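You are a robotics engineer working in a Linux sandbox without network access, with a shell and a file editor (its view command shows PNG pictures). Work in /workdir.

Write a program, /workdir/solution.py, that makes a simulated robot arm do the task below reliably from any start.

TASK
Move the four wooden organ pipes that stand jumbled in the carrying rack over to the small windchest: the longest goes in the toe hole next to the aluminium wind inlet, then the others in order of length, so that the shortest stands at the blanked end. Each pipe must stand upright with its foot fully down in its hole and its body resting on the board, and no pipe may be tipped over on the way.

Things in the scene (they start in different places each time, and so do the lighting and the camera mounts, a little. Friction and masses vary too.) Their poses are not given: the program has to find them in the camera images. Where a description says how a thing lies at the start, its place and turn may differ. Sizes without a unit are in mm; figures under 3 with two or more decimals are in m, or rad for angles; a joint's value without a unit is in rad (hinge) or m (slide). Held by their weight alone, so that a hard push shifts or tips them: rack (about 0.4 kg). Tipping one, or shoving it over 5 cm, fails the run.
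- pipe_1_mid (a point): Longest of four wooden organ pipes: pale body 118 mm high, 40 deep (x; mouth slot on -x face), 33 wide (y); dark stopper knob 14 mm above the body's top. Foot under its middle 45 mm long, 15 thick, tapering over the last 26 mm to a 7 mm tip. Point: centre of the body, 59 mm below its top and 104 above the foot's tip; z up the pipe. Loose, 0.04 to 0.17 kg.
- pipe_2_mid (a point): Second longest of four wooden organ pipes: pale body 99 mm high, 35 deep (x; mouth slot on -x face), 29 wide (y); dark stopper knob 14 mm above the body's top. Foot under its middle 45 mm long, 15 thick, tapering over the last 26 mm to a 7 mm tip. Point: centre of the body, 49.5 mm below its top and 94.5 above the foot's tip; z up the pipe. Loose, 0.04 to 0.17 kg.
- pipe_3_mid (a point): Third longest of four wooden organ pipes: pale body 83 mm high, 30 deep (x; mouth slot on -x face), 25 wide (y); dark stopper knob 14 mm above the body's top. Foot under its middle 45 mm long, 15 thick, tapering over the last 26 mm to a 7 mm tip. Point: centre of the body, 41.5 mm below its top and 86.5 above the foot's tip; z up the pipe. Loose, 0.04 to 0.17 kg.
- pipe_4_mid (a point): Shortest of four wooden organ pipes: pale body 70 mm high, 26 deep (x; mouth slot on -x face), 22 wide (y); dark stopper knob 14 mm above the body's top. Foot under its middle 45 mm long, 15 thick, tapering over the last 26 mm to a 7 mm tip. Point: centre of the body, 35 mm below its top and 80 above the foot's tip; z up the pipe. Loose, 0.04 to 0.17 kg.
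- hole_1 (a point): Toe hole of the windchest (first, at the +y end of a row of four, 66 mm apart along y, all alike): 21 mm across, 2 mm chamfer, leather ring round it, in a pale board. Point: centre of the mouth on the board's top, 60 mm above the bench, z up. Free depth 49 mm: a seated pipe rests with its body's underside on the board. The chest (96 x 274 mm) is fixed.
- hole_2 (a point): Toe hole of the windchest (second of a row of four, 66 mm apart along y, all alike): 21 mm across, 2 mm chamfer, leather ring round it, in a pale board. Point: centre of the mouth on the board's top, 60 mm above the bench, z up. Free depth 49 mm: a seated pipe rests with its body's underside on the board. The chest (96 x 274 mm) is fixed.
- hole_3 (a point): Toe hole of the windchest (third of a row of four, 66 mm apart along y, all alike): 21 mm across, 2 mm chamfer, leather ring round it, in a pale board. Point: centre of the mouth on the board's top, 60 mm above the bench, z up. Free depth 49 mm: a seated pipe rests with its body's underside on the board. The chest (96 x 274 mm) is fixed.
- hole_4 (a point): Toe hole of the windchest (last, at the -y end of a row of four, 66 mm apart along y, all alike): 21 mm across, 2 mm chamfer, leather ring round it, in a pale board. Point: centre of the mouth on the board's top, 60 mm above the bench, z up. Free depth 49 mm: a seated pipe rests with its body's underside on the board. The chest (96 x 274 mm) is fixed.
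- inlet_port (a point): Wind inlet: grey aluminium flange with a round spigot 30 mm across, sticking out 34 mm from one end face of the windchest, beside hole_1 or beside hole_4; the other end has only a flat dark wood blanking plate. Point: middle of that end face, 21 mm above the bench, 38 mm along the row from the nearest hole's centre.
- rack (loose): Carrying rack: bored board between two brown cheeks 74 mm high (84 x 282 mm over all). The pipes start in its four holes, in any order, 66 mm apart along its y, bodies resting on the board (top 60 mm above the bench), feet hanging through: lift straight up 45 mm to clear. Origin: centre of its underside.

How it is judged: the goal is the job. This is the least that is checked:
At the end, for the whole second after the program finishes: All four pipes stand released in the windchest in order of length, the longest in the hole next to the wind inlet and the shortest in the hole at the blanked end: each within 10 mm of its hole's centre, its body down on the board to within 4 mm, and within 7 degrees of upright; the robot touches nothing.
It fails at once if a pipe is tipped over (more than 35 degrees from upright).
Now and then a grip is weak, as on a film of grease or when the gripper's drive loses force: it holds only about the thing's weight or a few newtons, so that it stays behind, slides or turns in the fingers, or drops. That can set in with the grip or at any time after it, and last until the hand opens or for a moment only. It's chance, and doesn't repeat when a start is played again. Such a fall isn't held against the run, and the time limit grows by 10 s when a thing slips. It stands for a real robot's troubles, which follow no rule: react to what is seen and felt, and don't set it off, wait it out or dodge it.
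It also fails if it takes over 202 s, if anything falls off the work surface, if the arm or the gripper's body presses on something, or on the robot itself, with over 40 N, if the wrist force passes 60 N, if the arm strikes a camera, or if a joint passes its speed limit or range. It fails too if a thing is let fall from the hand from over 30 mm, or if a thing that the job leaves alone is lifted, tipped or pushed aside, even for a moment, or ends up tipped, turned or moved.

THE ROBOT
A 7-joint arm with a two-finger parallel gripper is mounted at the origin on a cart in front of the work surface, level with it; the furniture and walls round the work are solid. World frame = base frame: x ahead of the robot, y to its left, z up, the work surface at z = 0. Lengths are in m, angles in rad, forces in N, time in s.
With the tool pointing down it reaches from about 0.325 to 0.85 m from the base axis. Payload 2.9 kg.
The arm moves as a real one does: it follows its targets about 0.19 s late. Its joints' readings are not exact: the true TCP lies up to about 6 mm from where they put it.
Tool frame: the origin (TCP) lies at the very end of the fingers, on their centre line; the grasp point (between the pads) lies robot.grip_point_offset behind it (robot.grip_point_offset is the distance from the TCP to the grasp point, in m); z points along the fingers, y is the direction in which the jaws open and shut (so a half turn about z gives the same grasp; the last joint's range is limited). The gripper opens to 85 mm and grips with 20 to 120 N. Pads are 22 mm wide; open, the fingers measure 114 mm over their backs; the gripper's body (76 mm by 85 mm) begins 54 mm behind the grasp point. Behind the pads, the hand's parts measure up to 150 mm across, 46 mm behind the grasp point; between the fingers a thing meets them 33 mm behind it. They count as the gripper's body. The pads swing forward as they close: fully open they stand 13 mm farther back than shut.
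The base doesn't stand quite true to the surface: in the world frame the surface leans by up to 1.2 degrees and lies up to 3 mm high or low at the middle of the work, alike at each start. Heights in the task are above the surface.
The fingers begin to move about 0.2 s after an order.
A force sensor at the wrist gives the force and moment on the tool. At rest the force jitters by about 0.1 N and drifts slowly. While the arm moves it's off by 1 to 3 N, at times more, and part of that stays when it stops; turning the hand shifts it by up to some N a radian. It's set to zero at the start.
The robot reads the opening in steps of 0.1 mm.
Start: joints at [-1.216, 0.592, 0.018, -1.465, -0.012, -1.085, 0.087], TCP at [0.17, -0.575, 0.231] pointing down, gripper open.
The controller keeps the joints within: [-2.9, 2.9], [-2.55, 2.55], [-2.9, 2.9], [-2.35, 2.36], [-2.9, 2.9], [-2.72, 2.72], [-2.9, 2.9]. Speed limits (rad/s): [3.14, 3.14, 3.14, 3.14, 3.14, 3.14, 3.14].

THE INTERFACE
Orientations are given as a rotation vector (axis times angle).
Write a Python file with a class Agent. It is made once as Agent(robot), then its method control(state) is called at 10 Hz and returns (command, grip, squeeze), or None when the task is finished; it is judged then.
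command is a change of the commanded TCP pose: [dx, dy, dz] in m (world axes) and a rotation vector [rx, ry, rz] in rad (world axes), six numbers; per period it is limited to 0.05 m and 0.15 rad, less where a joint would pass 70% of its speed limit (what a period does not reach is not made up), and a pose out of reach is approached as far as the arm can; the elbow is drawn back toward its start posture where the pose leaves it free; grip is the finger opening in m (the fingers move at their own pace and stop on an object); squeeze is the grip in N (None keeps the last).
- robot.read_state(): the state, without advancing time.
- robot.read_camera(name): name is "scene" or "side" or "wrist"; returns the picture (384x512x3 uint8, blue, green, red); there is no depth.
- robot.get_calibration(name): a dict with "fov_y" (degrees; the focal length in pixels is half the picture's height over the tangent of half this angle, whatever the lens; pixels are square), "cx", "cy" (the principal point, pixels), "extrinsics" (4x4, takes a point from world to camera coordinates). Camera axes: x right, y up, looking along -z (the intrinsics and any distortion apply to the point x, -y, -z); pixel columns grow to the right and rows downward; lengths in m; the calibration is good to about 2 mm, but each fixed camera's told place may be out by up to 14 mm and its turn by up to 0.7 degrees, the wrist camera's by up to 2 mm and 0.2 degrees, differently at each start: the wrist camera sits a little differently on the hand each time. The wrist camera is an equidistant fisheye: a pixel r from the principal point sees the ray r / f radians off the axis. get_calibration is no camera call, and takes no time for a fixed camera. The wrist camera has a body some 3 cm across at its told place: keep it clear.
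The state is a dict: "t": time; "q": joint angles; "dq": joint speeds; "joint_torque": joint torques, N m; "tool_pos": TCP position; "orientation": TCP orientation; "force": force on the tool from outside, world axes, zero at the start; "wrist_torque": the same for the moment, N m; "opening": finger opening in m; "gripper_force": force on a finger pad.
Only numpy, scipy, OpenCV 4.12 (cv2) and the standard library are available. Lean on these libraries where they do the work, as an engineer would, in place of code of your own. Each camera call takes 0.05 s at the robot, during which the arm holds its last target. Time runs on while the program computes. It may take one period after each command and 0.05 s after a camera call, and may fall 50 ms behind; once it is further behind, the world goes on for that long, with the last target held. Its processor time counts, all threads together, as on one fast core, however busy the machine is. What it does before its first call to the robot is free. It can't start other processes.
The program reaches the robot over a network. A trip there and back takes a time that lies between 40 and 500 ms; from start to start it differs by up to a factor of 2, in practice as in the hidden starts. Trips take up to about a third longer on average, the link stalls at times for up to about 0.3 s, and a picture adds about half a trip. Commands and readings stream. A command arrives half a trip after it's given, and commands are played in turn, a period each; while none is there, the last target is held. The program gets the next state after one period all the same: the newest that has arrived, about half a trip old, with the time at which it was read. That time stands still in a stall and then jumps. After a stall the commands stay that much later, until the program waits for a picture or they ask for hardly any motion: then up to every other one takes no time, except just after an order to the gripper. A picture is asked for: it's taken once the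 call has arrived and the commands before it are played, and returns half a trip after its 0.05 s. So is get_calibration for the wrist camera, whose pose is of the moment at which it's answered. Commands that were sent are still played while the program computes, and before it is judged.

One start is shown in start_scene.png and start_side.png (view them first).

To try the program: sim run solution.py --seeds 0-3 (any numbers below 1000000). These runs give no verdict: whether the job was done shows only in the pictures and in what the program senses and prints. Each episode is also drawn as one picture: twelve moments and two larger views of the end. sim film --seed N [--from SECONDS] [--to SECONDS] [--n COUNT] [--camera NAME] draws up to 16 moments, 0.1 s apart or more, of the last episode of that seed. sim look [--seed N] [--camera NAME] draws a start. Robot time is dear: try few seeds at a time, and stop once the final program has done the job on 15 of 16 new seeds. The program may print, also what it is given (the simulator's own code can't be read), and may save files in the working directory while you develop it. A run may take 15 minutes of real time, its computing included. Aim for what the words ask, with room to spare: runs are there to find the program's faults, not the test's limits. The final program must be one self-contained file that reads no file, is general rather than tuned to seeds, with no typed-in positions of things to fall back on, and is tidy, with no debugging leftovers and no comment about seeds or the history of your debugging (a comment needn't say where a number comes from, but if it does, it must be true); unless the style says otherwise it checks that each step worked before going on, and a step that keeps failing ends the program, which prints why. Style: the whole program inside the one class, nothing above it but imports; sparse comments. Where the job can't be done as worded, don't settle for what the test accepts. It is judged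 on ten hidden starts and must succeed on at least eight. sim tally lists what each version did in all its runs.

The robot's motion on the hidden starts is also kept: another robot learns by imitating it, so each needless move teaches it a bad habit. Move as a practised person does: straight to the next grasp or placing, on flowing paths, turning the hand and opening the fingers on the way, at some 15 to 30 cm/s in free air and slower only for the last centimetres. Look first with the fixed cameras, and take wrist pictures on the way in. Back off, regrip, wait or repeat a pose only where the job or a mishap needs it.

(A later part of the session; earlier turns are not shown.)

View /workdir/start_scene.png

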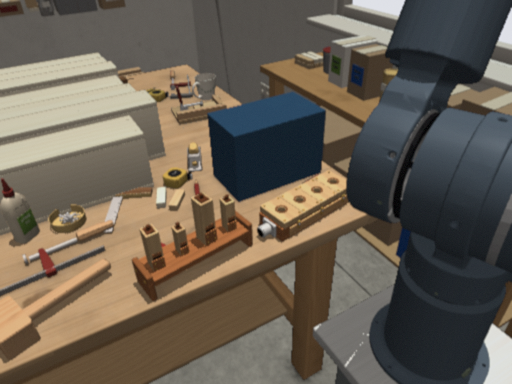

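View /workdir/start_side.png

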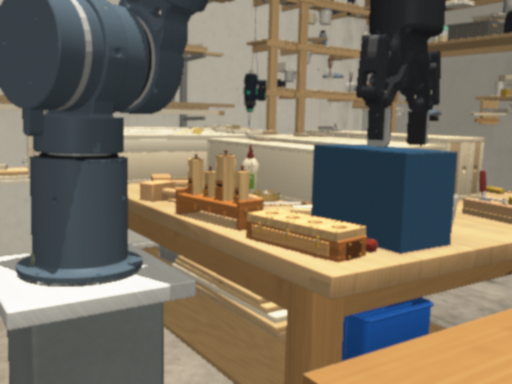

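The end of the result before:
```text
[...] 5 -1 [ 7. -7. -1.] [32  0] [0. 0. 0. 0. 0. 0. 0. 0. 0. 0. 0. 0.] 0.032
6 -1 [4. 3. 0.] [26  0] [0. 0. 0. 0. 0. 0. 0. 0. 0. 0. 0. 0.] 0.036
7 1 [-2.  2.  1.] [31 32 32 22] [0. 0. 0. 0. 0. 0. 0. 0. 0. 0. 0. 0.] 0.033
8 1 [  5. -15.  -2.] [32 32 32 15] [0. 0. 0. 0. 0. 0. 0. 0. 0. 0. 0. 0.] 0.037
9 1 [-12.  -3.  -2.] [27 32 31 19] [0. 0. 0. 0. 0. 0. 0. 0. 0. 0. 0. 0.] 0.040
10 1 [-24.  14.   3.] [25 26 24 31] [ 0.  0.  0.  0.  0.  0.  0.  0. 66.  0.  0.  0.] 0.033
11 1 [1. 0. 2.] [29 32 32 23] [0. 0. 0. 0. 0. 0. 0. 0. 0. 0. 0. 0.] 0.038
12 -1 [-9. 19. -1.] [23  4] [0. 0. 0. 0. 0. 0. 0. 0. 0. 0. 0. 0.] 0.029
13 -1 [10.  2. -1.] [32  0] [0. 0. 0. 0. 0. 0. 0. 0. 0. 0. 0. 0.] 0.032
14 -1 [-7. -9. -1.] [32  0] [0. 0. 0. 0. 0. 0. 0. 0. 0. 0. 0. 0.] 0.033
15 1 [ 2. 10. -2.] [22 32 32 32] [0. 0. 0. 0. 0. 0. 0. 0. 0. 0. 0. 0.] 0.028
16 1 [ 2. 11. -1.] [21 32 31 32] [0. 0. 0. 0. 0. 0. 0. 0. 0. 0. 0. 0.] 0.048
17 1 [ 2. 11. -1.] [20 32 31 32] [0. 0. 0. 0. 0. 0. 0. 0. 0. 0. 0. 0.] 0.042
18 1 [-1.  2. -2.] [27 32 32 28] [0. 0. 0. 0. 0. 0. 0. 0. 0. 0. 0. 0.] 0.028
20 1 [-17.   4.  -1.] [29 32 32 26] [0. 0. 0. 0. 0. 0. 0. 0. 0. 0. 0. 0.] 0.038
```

```bash
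cd /workdir && sim run dev/logged.py --seeds 215 && sim run dev/logged.py --seeds 208 | grep -v -e check; sim tally | tail -3; cat > dev/t12.py <<'E'
import sys,pickle,numpy as np
np.set_printoptions(precision=1,suppress=True,linewidth=220)
for n in sys.argv[1:]:
  P,L=pickle.load(open(f'data/run_{int(n):03d}.pkl','rb'))
  X=np.array([s['tool_pos'] for s,_,_ in L]);G=np.array([g for _,_,g in L]);F=np.array([s['force'] for s,_,_ in L]);T=np.array([s['t'] for s,_,_ in L])
  print('peak',np.linalg.norm(F,axis=1).max(),T[np.linalg.norm(F,axis=1).argmax()])
  for i in np.where((G[1:]==0)&(G[:-1]>0))[0]:
    o=X[i+8];u=o[:2]/np.hypot(*o[:2]);d=(X[i+8:i+26]-o)*1e3;d=d[(d[:,2]<55)]
    print(n,'r %.2f'%np.hypot(*o[:2]),'z  ',d[-9:,2]);print('          rad',d[-9:,:2]@u);print('          tan',d[-9:,:2]@[-u[1],u[0]], 'Fz',F[i+6:i+20,2].max().round())
E
python3 dev/t12.py 21 22
```

```text
seed 215: ran (50.79 s, 0.26 s of it while the program computed)
  peaks (forces smoothed over 0.04 s; joint_speed as a share of its limit): {'wrist_N': 25.4, 'joint_speed': 0.27}
  printed:
    survey 0.88 0.67 1.00 [1 3 2 0] [0.468 0.288 0.06 ] [ 0.452 -0.108  0.06 ]
    data/run_021.pkl
    top 0 0 [-0.0056  0.0052 -0.0017] z 0.0583 yaw 0.08 score 1.70
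    grip 0.0397 23.8 [ 2.0064 -0.2211  2.1401] [0.0008 0.0008 0.0282]
    held [-0.0021 -0.0027 -0.0013] 0.033 1.0 chest [-0.0168  0.004  -0.0013] dyaw 0.052 [29 32 32 26]
       hole [0.446 0.391 0.057] [29] move [-0.0192  0.0029 -0.1454]
    held [ 0.0001  0.0011 -0.0007] -0.006 1.0 chest [ 0.0005 -0.0027  0.0001] dyaw -0.004 [15 32 32  8]
       hole [0.4469 0.3885 0.0571] [15] move [ 0.0005 -0.0031 -0.0692]
       lower True short 0.0014 [-2.   2.8  3.4] [0.83 0.68 0.02] gf 23 t 14.4
    top 1 1 [-0.0046 -0.0006 -0.0006] z 0.0578 yaw -0.02 score 1.77
    grip 0.0347 23.5 [ 1.7335 -0.072   2.232 ] [-0.0004  0.0005  0.0287]
    held [-0.0021 -0.0004 -0.0004] 0.024 1.0 chest [ 0.0002 -0.0003 -0.0011] dyaw 0.001 [ 0 18 32 32]
       hole [0.4501 0.322  0.0585] [18] move [ 0.0022 -0.003  -0.0586]
       lower True short -0.0004 [-1.   0.3  5.3] [ 0.05  0.38 -0.  ] gf 24 t 25.5
    top 2 2 [ 0.0002 -0.0018  0.0019] z 0.0597 yaw 0.03 score 1.75
    grip 0.0296 14.4 [ 1.3964 -0.2248  1.8454] [-0.0002  0.0002  0.029 ]
    held [-0.0024 -0.0006 -0.001 ] 0.033 0.94 chest [ 0.0005  0.0003 -0.0008] dyaw 0.001 [ 0 21 32]
       hole [0.4539 0.256  0.0583] [21] move [ 0.003  -0.0022 -0.056 ]
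       lower True short 0.0012 [ 0.2 -0.6  3.5] [-0.12 -0.02  0.01] gf 25 t 35.9
    top 3 3 [0.003  0.0012 0.001 ] z 0.0607 yaw 0.12 score 1.62
    grip 0.0255 24.9 [ 0.537  -0.301   0.7415] [0.0001 0.0002 0.0291]
    held [-0.0028 -0.0023 -0.002 ] 0.045 0.89 chest [ 0.0001 -0.0002 -0.0002] dyaw -0.000 [ 0 21]
       hole [0.4573 0.1898 0.0589] [21] move [ 0.003  -0.0005 -0.0551]
       lower True short 0.0032 [-1.7 -0.7  9.9] [-0.01  0.55  0.01] gf 29 t 46.6
    check 0 [ 0.0021 -0.0019 -0.002 ] 1.88
    check 1 [ 0.0016 -0.0005 -0.002 ] 1.75
    check 2 [ 0.0015  0.0013 -0.004 ] 1.69
    check 3 [ 0.0011  0.002  -0.0019] 1.69
    All four pipes stand in the windchest.
seed 215 drawn, picture: /workdir/pics/film_42_215.png
1 run
seed 208: ran (51.52 s, 0.21 s of it while the program computed)
  peaks (forces smoothed over 0.04 s; joint_speed as a share of its limit): {'wrist_N': 19.43, 'joint_speed': 0.25}
  printed:
    survey 0.92 0.89 1.00 [0 3 2 1] [0.483 0.312 0.06 ] [ 0.472 -0.102  0.06 ]
    data/run_022.pkl
    top 0 0 [-0.0077  0.0125 -0.0013] z 0.0587 yaw 0.06 score 1.61
    grip 0.0396 24.1 [0.4103 0.4089 2.3475] [-0.0004 -0.0004  0.0284]
    held [-0.0027 -0.0017 -0.001 ] 0.021 1.0 chest [-0.019   0.0124  0.0013] dyaw 0.020 [18 32 32 32]
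       hole [0.4415 0.4204 0.06  ] [20] move [-0.0174  0.0104 -0.143 ]
    held [-0.      0.0005 -0.0005] -0.015 1.0 chest [-0.0006 -0.001  -0.0008] dyaw -0.002 [13 29 29  5]
       hole [0.441  0.4194 0.0592] [13] move [-0.0009  0.0006 -0.0699]
       lower True short 0.0013 [-0.2 -0.5  4.6] [-0.1   0.26 -0.01] gf 24 t 14.2
    top 1 1 [ 0.0012 -0.0009  0.0021] z 0.0608 yaw 0.09 score 1.58
    grip 0.0346 24.6 [0.0216 0.0994 1.8968] [-0.0008 -0.0005  0.029 ]
    held [-0.003  -0.0006 -0.0015] 0.024 0.96 chest [ 0.0008  0.0006 -0.0006] dyaw 0.001 [ 0 17 25 31]
       hole [0.4567 0.3554 0.0605] [17] move [ 0.0042 -0.0019 -0.0576]
       lower True short -0.0001 [-0.5 -0.9  4.2] [-0.13  0.14  0.01] gf 25 t 24.8
    top 2 2 [-0.0005  0.0036 -0.0035] z 0.0573 yaw -0.08 score 1.80
    grip 0.0296 15.2 [0.2438 0.3525 4.673 ] [-0.0005 -0.0002  0.0293]
    held [-0.0022 -0.0019 -0.0006] 0.018 0.9 chest [ 0.001  -0.0007  0.0006] dyaw -0.000 [ 0 18 28]
       hole [0.4728 0.2904 0.0604] [19] move [ 0.0037 -0.0007 -0.0564]
       lower True short -0.0025 [-0.5 -0.3  3.2] [-0.03  0.26  0.01] gf 24 t 36.4
    top 3 3 [-0.003  -0.0008 -0.0006] z 0.0567 yaw 0.01 score 1.66
    grip 0.0257 24.2 [-0.4519  0.2456  1.4467] [-0.0004  0.0002  0.029 ]
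    held [-0.0024 -0.0013 -0.0003] 0.024 0.87 chest [0.0001 0.0009 0.001 ] dyaw 0.001 [ 0 19]
       hole [0.488  0.2273 0.0591] [19] move [ 0.003   0.0004 -0.0567]
       lower True short -0.0016 [-0.5 -0.   5.1] [-0.03  0.22 -0.  ] gf 25 t 47.7
    All four pipes stand in the windchest.
seed 208 drawn, picture: /workdir/pics/film_43_208.png
1 run
version 14, dev/p2.py: 1 runs, on seeds 215; peak wrist force 9 N, highest fall 0 mm, largest shift of a thing to be left alone 4 mm
version 15, dev/logged.py: 2 runs, on seeds 208,215; peak wrist force 25 N, highest fall 0 mm, largest shift of a thing to be left alone 5 mm
The program as it stands hasn't run.
peak 25.51452078358188 46.9
21 r 0.47 z   [-0.  -0.  -0.   0.   1.1  5.6 15.3 29.2 46.8]
          rad [-0.3 -0.4 -1.2 -1.5  0.6  0.6 -0.3 -0.4 -0.9]
          tan [-0.1 -0.1 -0.3 -0.4 -0.5 -0.3  0.1  0.9  2.1] Fz 8.0
21 r 0.44 z   [ 0.   0.   0.   0.   0.3  4.7 14.3 27.7 45.7]
          rad [-0.  -0.  -0.  -0.  -0.3 -2.6 -2.4 -2.2 -2.6]
          tan [-0.  -0.   0.   0.   0.1 -0.7  0.3  1.2  2.2] Fz 2.0
21 r 0.45 z   [ 0.   0.   0.   0.2  0.2  0.2 27.7 38.8 46.7]
          rad [-0.  -0.  -0.  -0.  -0.  -0.  -2.  -0.5 -2.2]
          tan [0.  0.  0.  0.  0.  0.  0.8 0.5 1. ] Fz 2.0
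21 r 0.49 z   [-0.  -0.  -0.  -0.   0.2  3.6 10.9 23.3 40.5]
          rad [-0.  -0.  -0.  -0.  -0.5 -1.  -2.8 -2.3 -2.2]
          tan [ 0.2  0.3  0.3  0.3 -1.1 -1.6 -0.5  0.8  1.6] Fz 2.0
peak 19.1487382973647 36.7833
22 r 0.50 z   [-0.  -0.  -0.  -0.   0.3  2.6  9.7 22.9 39.2]
          rad [-0.1 -0.1 -0.4 -0.8 -0.6  1.4  0.2 -0.4 -0.5]
          tan [-0.  -0.  -0.1 -0.2 -0.4 -0.2 -0.1  0.4  1.1] Fz 4.0
22 r 0.47 z   [-0.  -0.  -0.   0.   2.  10.3 22.4 37.9 54.3]
          rad [-0.  -0.  -0.  -0.2 -1.2 -2.4 -2.  -1.9 -1.9]
          tan [ 0.1  0.1  0.1 -0.4 -1.7 -0.5  1.   1.4  3.3] Fz 3.0
22 r 0.47 z   [ 0.  -0.  -0.  -0.   0.2  4.5 12.3 24.3 42.3]
          rad [ 0.   0.   0.   0.  -0.2  1.4 -4.1 -3.5 -2.7]
          tan [ 0.   0.   0.   0.   0.5 -0.1 -0.1  0.1  0.5] Fz 12.0
22 r 0.48 z   [-0.  -0.  -0.  -0.   0.1  4.  10.4 21.6 36.1]
          rad [ 0.   0.   0.   0.   0.   1.9 -2.7 -4.2 -3.2]
          tan [-0.   0.   0.   0.   0.1  0.6  1.2  0.1 -0.2] Fz 3.0
```

```bash
cd /workdir && md5sum solution.py && grep -c '#D' solution.py; sim run solution.py --seeds 300-307; sim tally | tail -1
```

```text
8fc87c026844d8a40ac2ab11ff7068c7  solution.py
0
seed 300: ran (52.57 s, 0.24 s of it while the program computed)
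  peaks (forces smoothed over 0.04 s; joint_speed as a share of its limit): {'wrist_N': 26.01, 'joint_speed': 0.43}
  printed:
    All four pipes stand in the windchest.
seed 301: ran (52.28 s, 0.38 s of it while the program computed)
  peaks (forces smoothed over 0.04 s; joint_speed as a share of its limit): {'wrist_N': 21.15, 'joint_speed': 0.31}
  printed:
    All four pipes stand in the windchest.
seed 302: ran (51.61 s, 0.26 s of it while the program computed)
  peaks (forces smoothed over 0.04 s; joint_speed as a share of its limit): {'wrist_N': 21.63, 'joint_speed': 0.27}
  printed:
    All four pipes stand in the windchest.
seed 303: ran (55.24 s, 0.22 s of it while the program computed)
  peaks (forces smoothed over 0.04 s; joint_speed as a share of its limit): {'wrist_N': 30.63, 'joint_speed': 0.38}
  printed:
    All four pipes stand in the windchest.
seed 304: ran (57.48 s, 0.33 s of it while the program computed)
  peaks (forces smoothed over 0.04 s; joint_speed as a share of its limit): {'wrist_N': 20.64, 'joint_speed': 0.29}
  printed:
    Pipe 4 slipped or was not felt to seat; looking for it.
    All four pipes stand in the windchest.
seed 305: ran (61.36 s, 0.43 s of it while the program computed)
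  peaks (forces smoothed over 0.04 s; joint_speed as a share of its limit): {'wrist_N': 23.66, 'joint_speed': 0.3}
  printed:
    Pipe 3 slipped or was not felt to seat; looking for it.
    All four pipes stand in the windchest.
seed 306: ran (51.88 s, 0.35 s of it while the program computed)
  peaks (forces smoothed over 0.04 s; joint_speed as a share of its limit): {'wrist_N': 21.76, 'joint_speed': 0.23}
  printed:
    All four pipes stand in the windchest.
seed 307: ran (52.01 s, 0.36 s of it while the program computed)
  peaks (forces smoothed over 0.04 s; joint_speed as a share of its limit): {'wrist_N': 18.14, 'joint_speed': 0.27}
  printed:
    All four pipes stand in the windchest.
seed 300 drawn, picture: /workdir/pics/film_51_300.png
seed 301 drawn, picture: /workdir/pics/film_51_301.png
seed 302 drawn, picture: /workdir/pics/film_51_302.png
seed 303 drawn, picture: /workdir/pics/film_51_303.png
seed 304 drawn, picture: /workdir/pics/film_51_304.png
seed 305 drawn, picture: /workdir/pics/film_51_305.png
seed 306 drawn, picture: /workdir/pics/film_51_306.png
seed 307 drawn, picture: /workdir/pics/film_51_307.png
8 run
version 16, solution.py as it stands: 8 runs, on seeds 300-307; peak wrist force 31 N, highest fall 0 mm, largest shift of a thing to be left alone 13 mm
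```

```bash
cd /workdir && sim run solution.py --seeds 308-315; sim tally | tail -1; python3 -c "
import cv2,numpy as np,glob
for n,r in (('A',range(300,308)),('B',range(308,316))):
    ims=[]
    for s in r:
        i=cv2.imread(sorted(glob.glob(f'pics/film_*_{s}.png'))[-1])[-450:]
        a=np.hstack([i[30:330,200:400],i[110:410,700:1100]]);cv2.putText(a,str(s),(5,20),0,.7,(0,255,0),2);ims.append(a)
    cv2.imwrite(f'pics/end{n}.png',np.vstack([np.hstack(ims[i:i+2]) for i in range(0,8,2)]))
"
```

View /workdir/pics/endA.png

View /workdir/pics/endB.png

```text
seed 308: ran (52.12 s, 0.31 s of it while the program computed)
  peaks (forces smoothed over 0.04 s; joint_speed as a share of its limit): {'wrist_N': 26.69, 'joint_speed': 0.32}
  printed:
    All four pipes stand in the windchest.
seed 309: ran (62.04 s, 0.27 s of it while the program computed)
  peaks (forces smoothed over 0.04 s; joint_speed as a share of its limit): {'wrist_N': 15.17, 'joint_speed': 0.32}
  printed:
    Pipe 2 slipped or was not felt to seat; looking for it.
    Stopped: pipe 4 has fallen beside its hole
seed 310: ran (59.28 s, 0.24 s of it while the program computed)
  peaks (forces smoothed over 0.04 s; joint_speed as a share of its limit): {'wrist_N': 27.52, 'joint_speed': 0.25}
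  printed:
    Pipe 4 slipped or was not felt to seat; looking for it.
    All four pipes stand in the windchest.
seed 311: ran (51.78 s, 0.25 s of it while the program computed)
  peaks (forces smoothed over 0.04 s; joint_speed as a share of its limit): {'wrist_N': 23.01, 'joint_speed': 0.28}
  printed:
    All four pipes stand in the windchest.
seed 312: ran (54.86 s, 0.2 s of it while the program computed)
  peaks (forces smoothed over 0.04 s; joint_speed as a share of its limit): {'wrist_N': 18.08, 'joint_speed': 0.27}
  printed:
    All four pipes stand in the windchest.
seed 313: ran (51.99 s, 0.28 s of it while the program computed)
  peaks (forces smoothed over 0.04 s; joint_speed as a share of its limit): {'wrist_N': 22.07, 'joint_speed': 0.27}
  printed:
    All four pipes stand in the windchest.
seed 314: ran (51.88 s, 0.21 s of it while the program computed)
  peaks (forces smoothed over 0.04 s; joint_speed as a share of its limit): {'wrist_N': 32.12, 'joint_speed': 0.22}
  printed:
    All four pipes stand in the windchest.
seed 315: ran (53.07 s, 0.23 s of it while the program computed)
  peaks (forces smoothed over 0.04 s; joint_speed as a share of its limit): {'wrist_N': 27.51, 'joint_speed': 0.31}
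  printed:
    All four pipes stand in the windchest.
seed 308 drawn, picture: /workdir/pics/film_59_308.png
seed 309 drawn, picture: /workdir/pics/film_59_309.png
seed 310 drawn, picture: /workdir/pics/film_59_310.png
seed 311 drawn, picture: /workdir/pics/film_59_311.png
seed 312 drawn, picture: /workdir/pics/film_59_312.png
seed 313 drawn, picture: /workdir/pics/film_59_313.png
seed 314 drawn, picture: /workdir/pics/film_59_314.png
seed 315 drawn, picture: /workdir/pics/film_59_315.png
8 run
version 16, solution.py as it stands: 16 runs, on seeds 300-315; peak wrist force 32 N, highest fall 0 mm, largest shift of a thing to be left alone 13 mm
```

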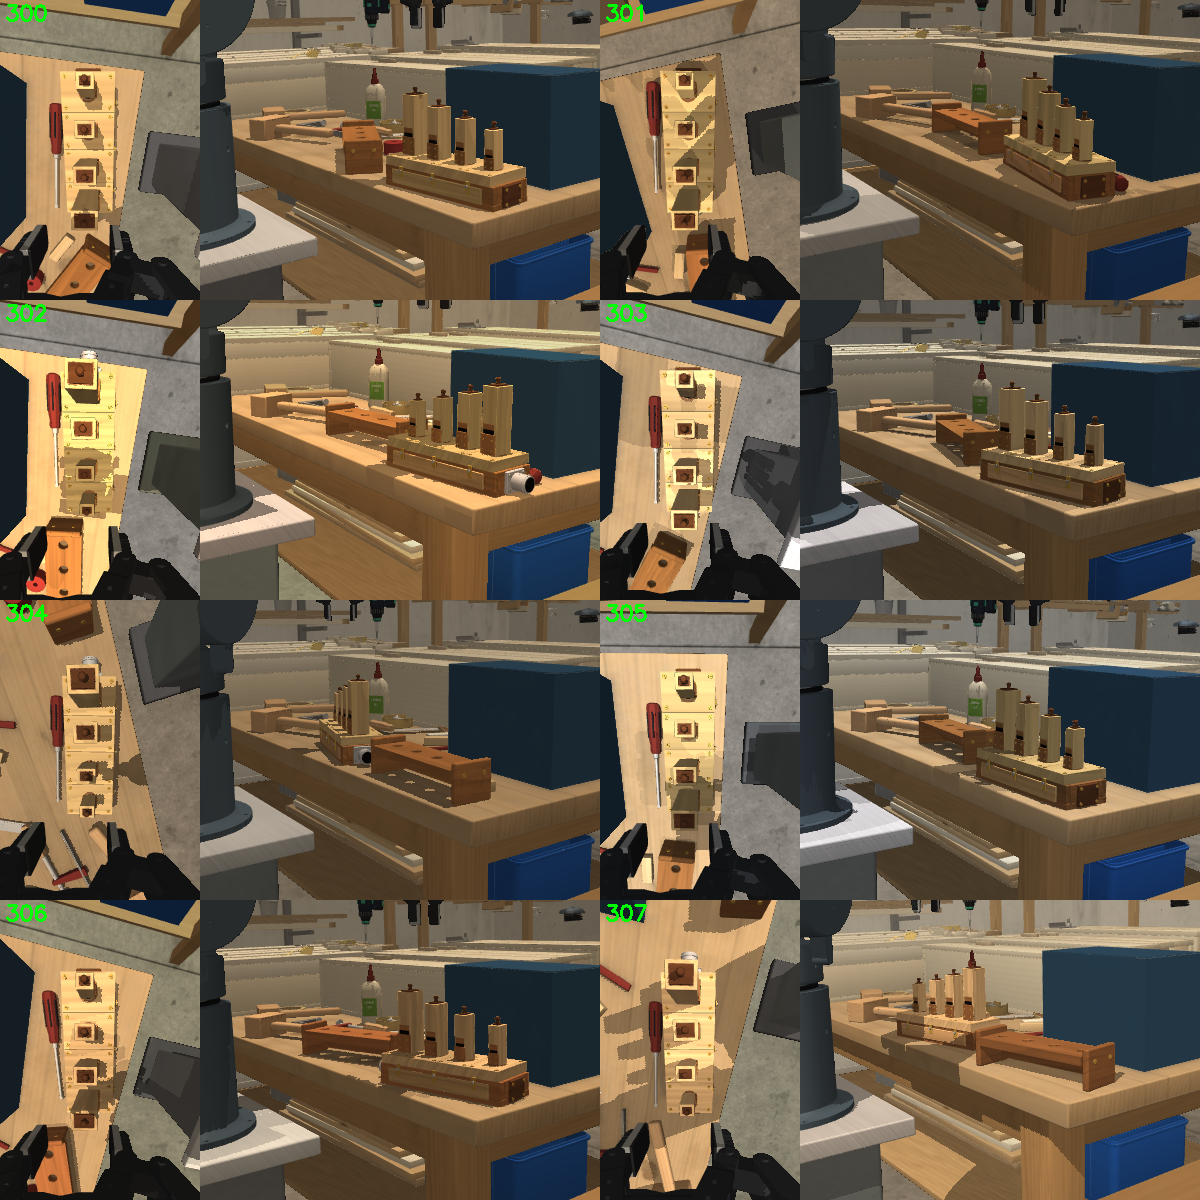

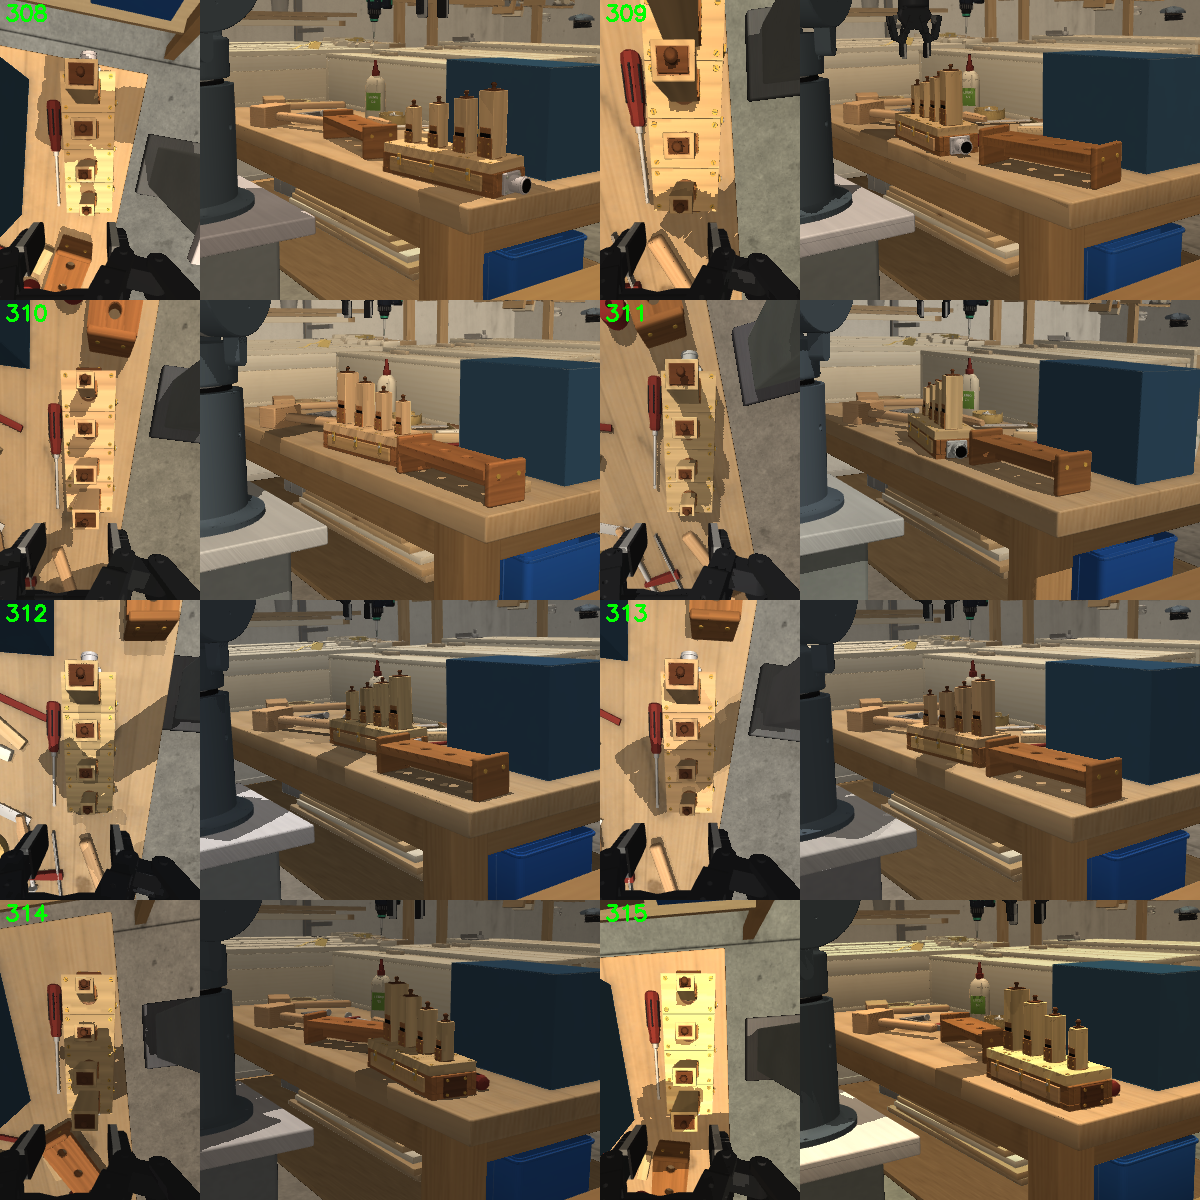

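```bash
cd /workdir && a=$(sim film --seed 309 --from 52 --to 62 --n 4 --camera scene | awk '{print $2}'); python3 -c "
import cv2,numpy as np
i=cv2.imread('pics/film_59_309.png')[-450:]
w=cv2.resize(i[40:280,200:360],None,fx=3,fy=3,interpolation=cv2.INTER_CUBIC)
s=cv2.resize(i[160:280,780:900],None,fx=6,fy=6,interpolation=cv2.INTER_CUBIC)
cv2.imwrite('pics/z309.png',np.vstack([np.hstack([w,s]),cv2.imread('$a')]))
cv2.imwrite('pics/slips.png',np.vstack([cv2.imread(f)[:675] for f in ['pics/film_51_305.png','pics/film_59_309.png']]))
"; md5sum solution.py
```

View /workdir/pics/z309.png

View /workdir/pics/slips.png

```text
8fc87c026844d8a40ac2ab11ff7068c7  solution.py
```

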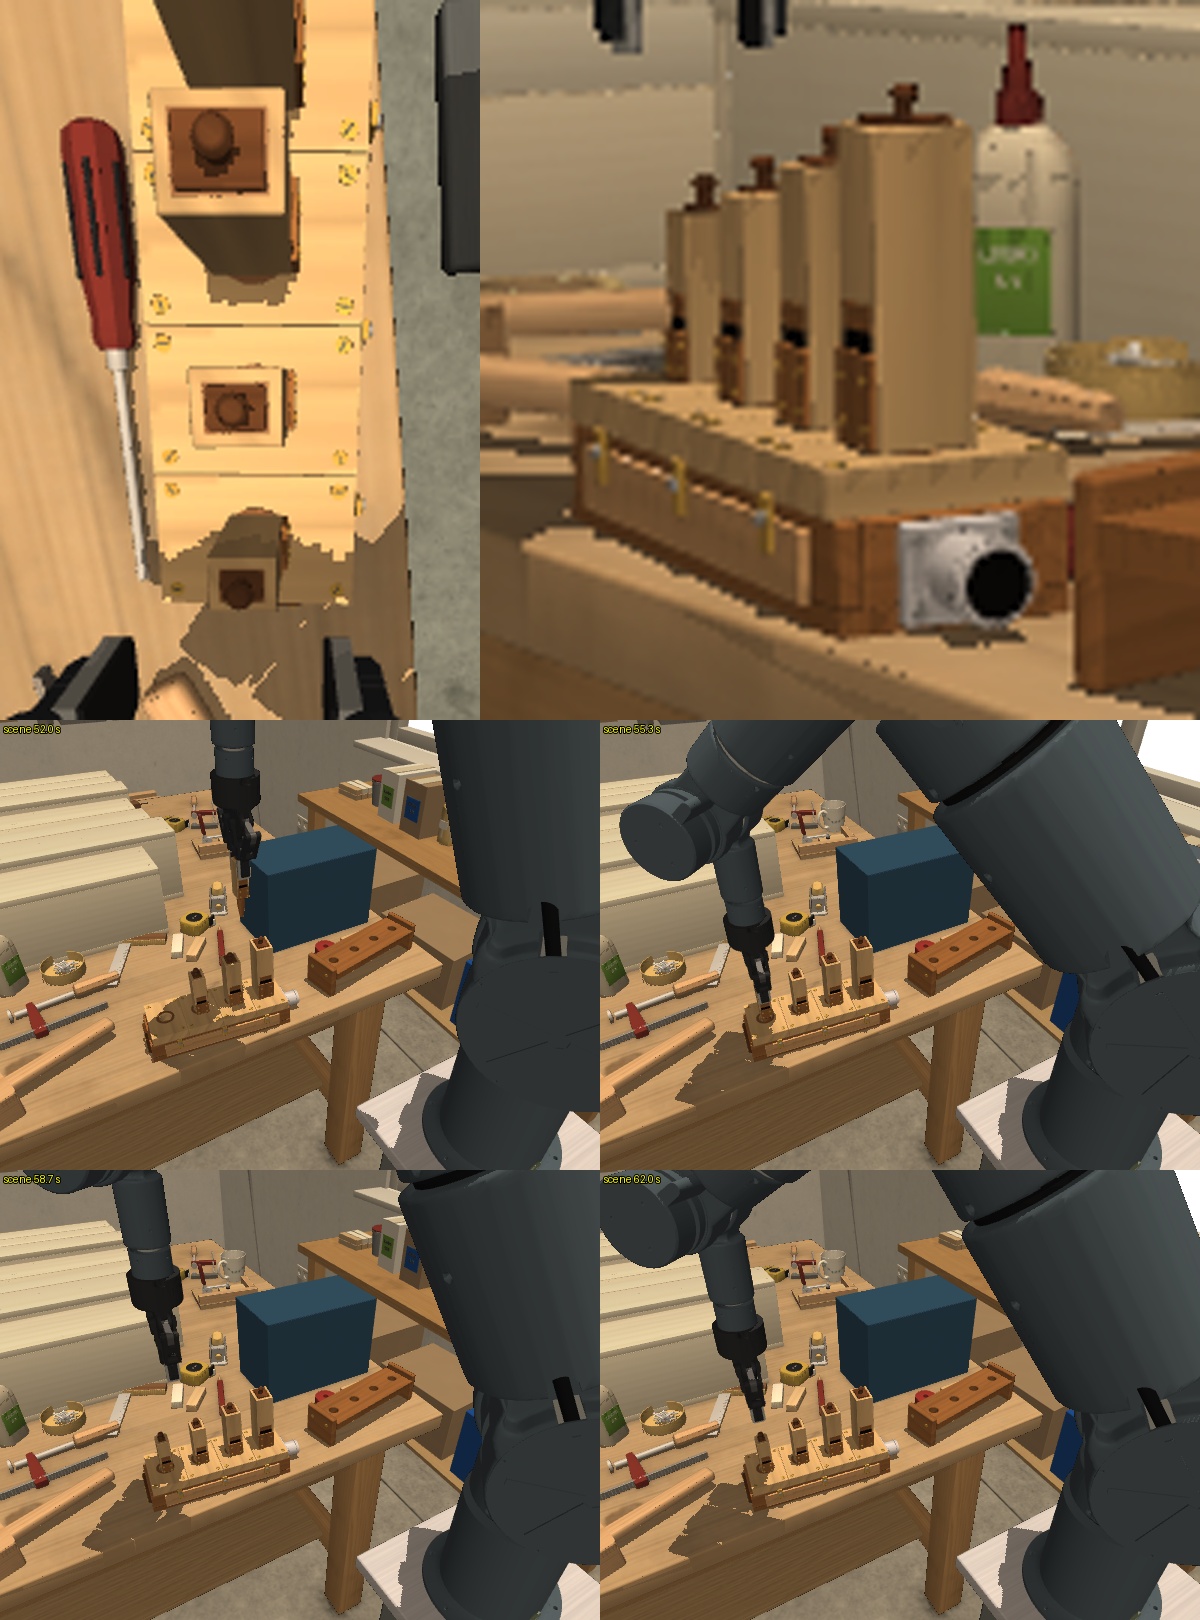

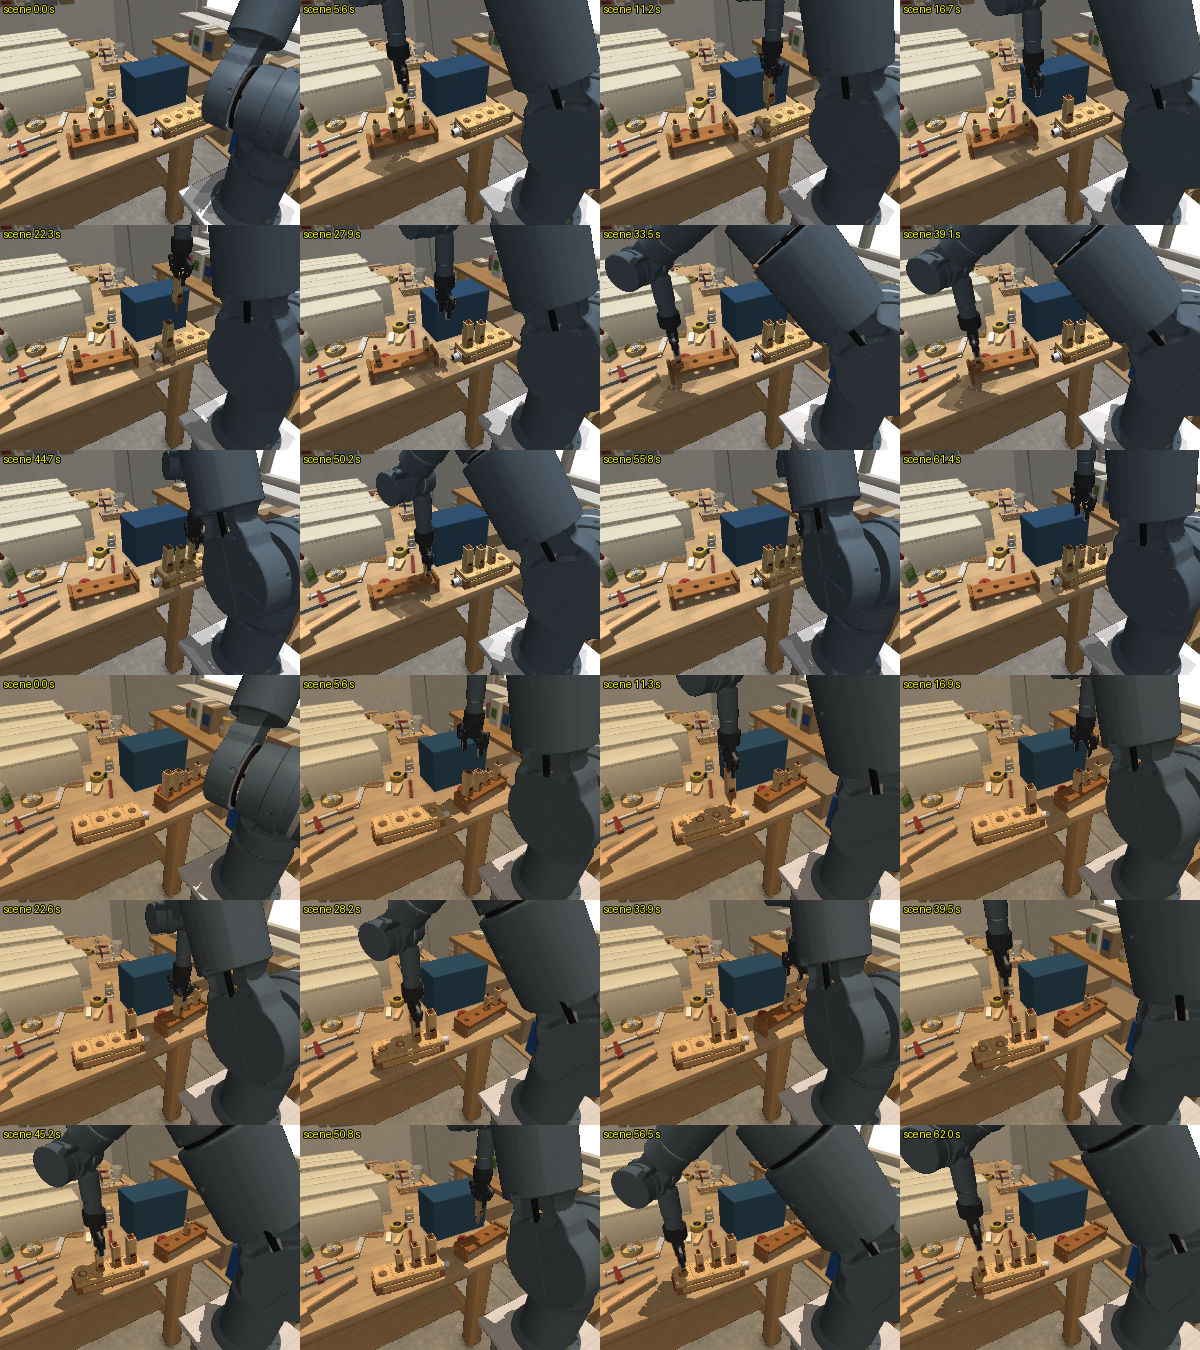

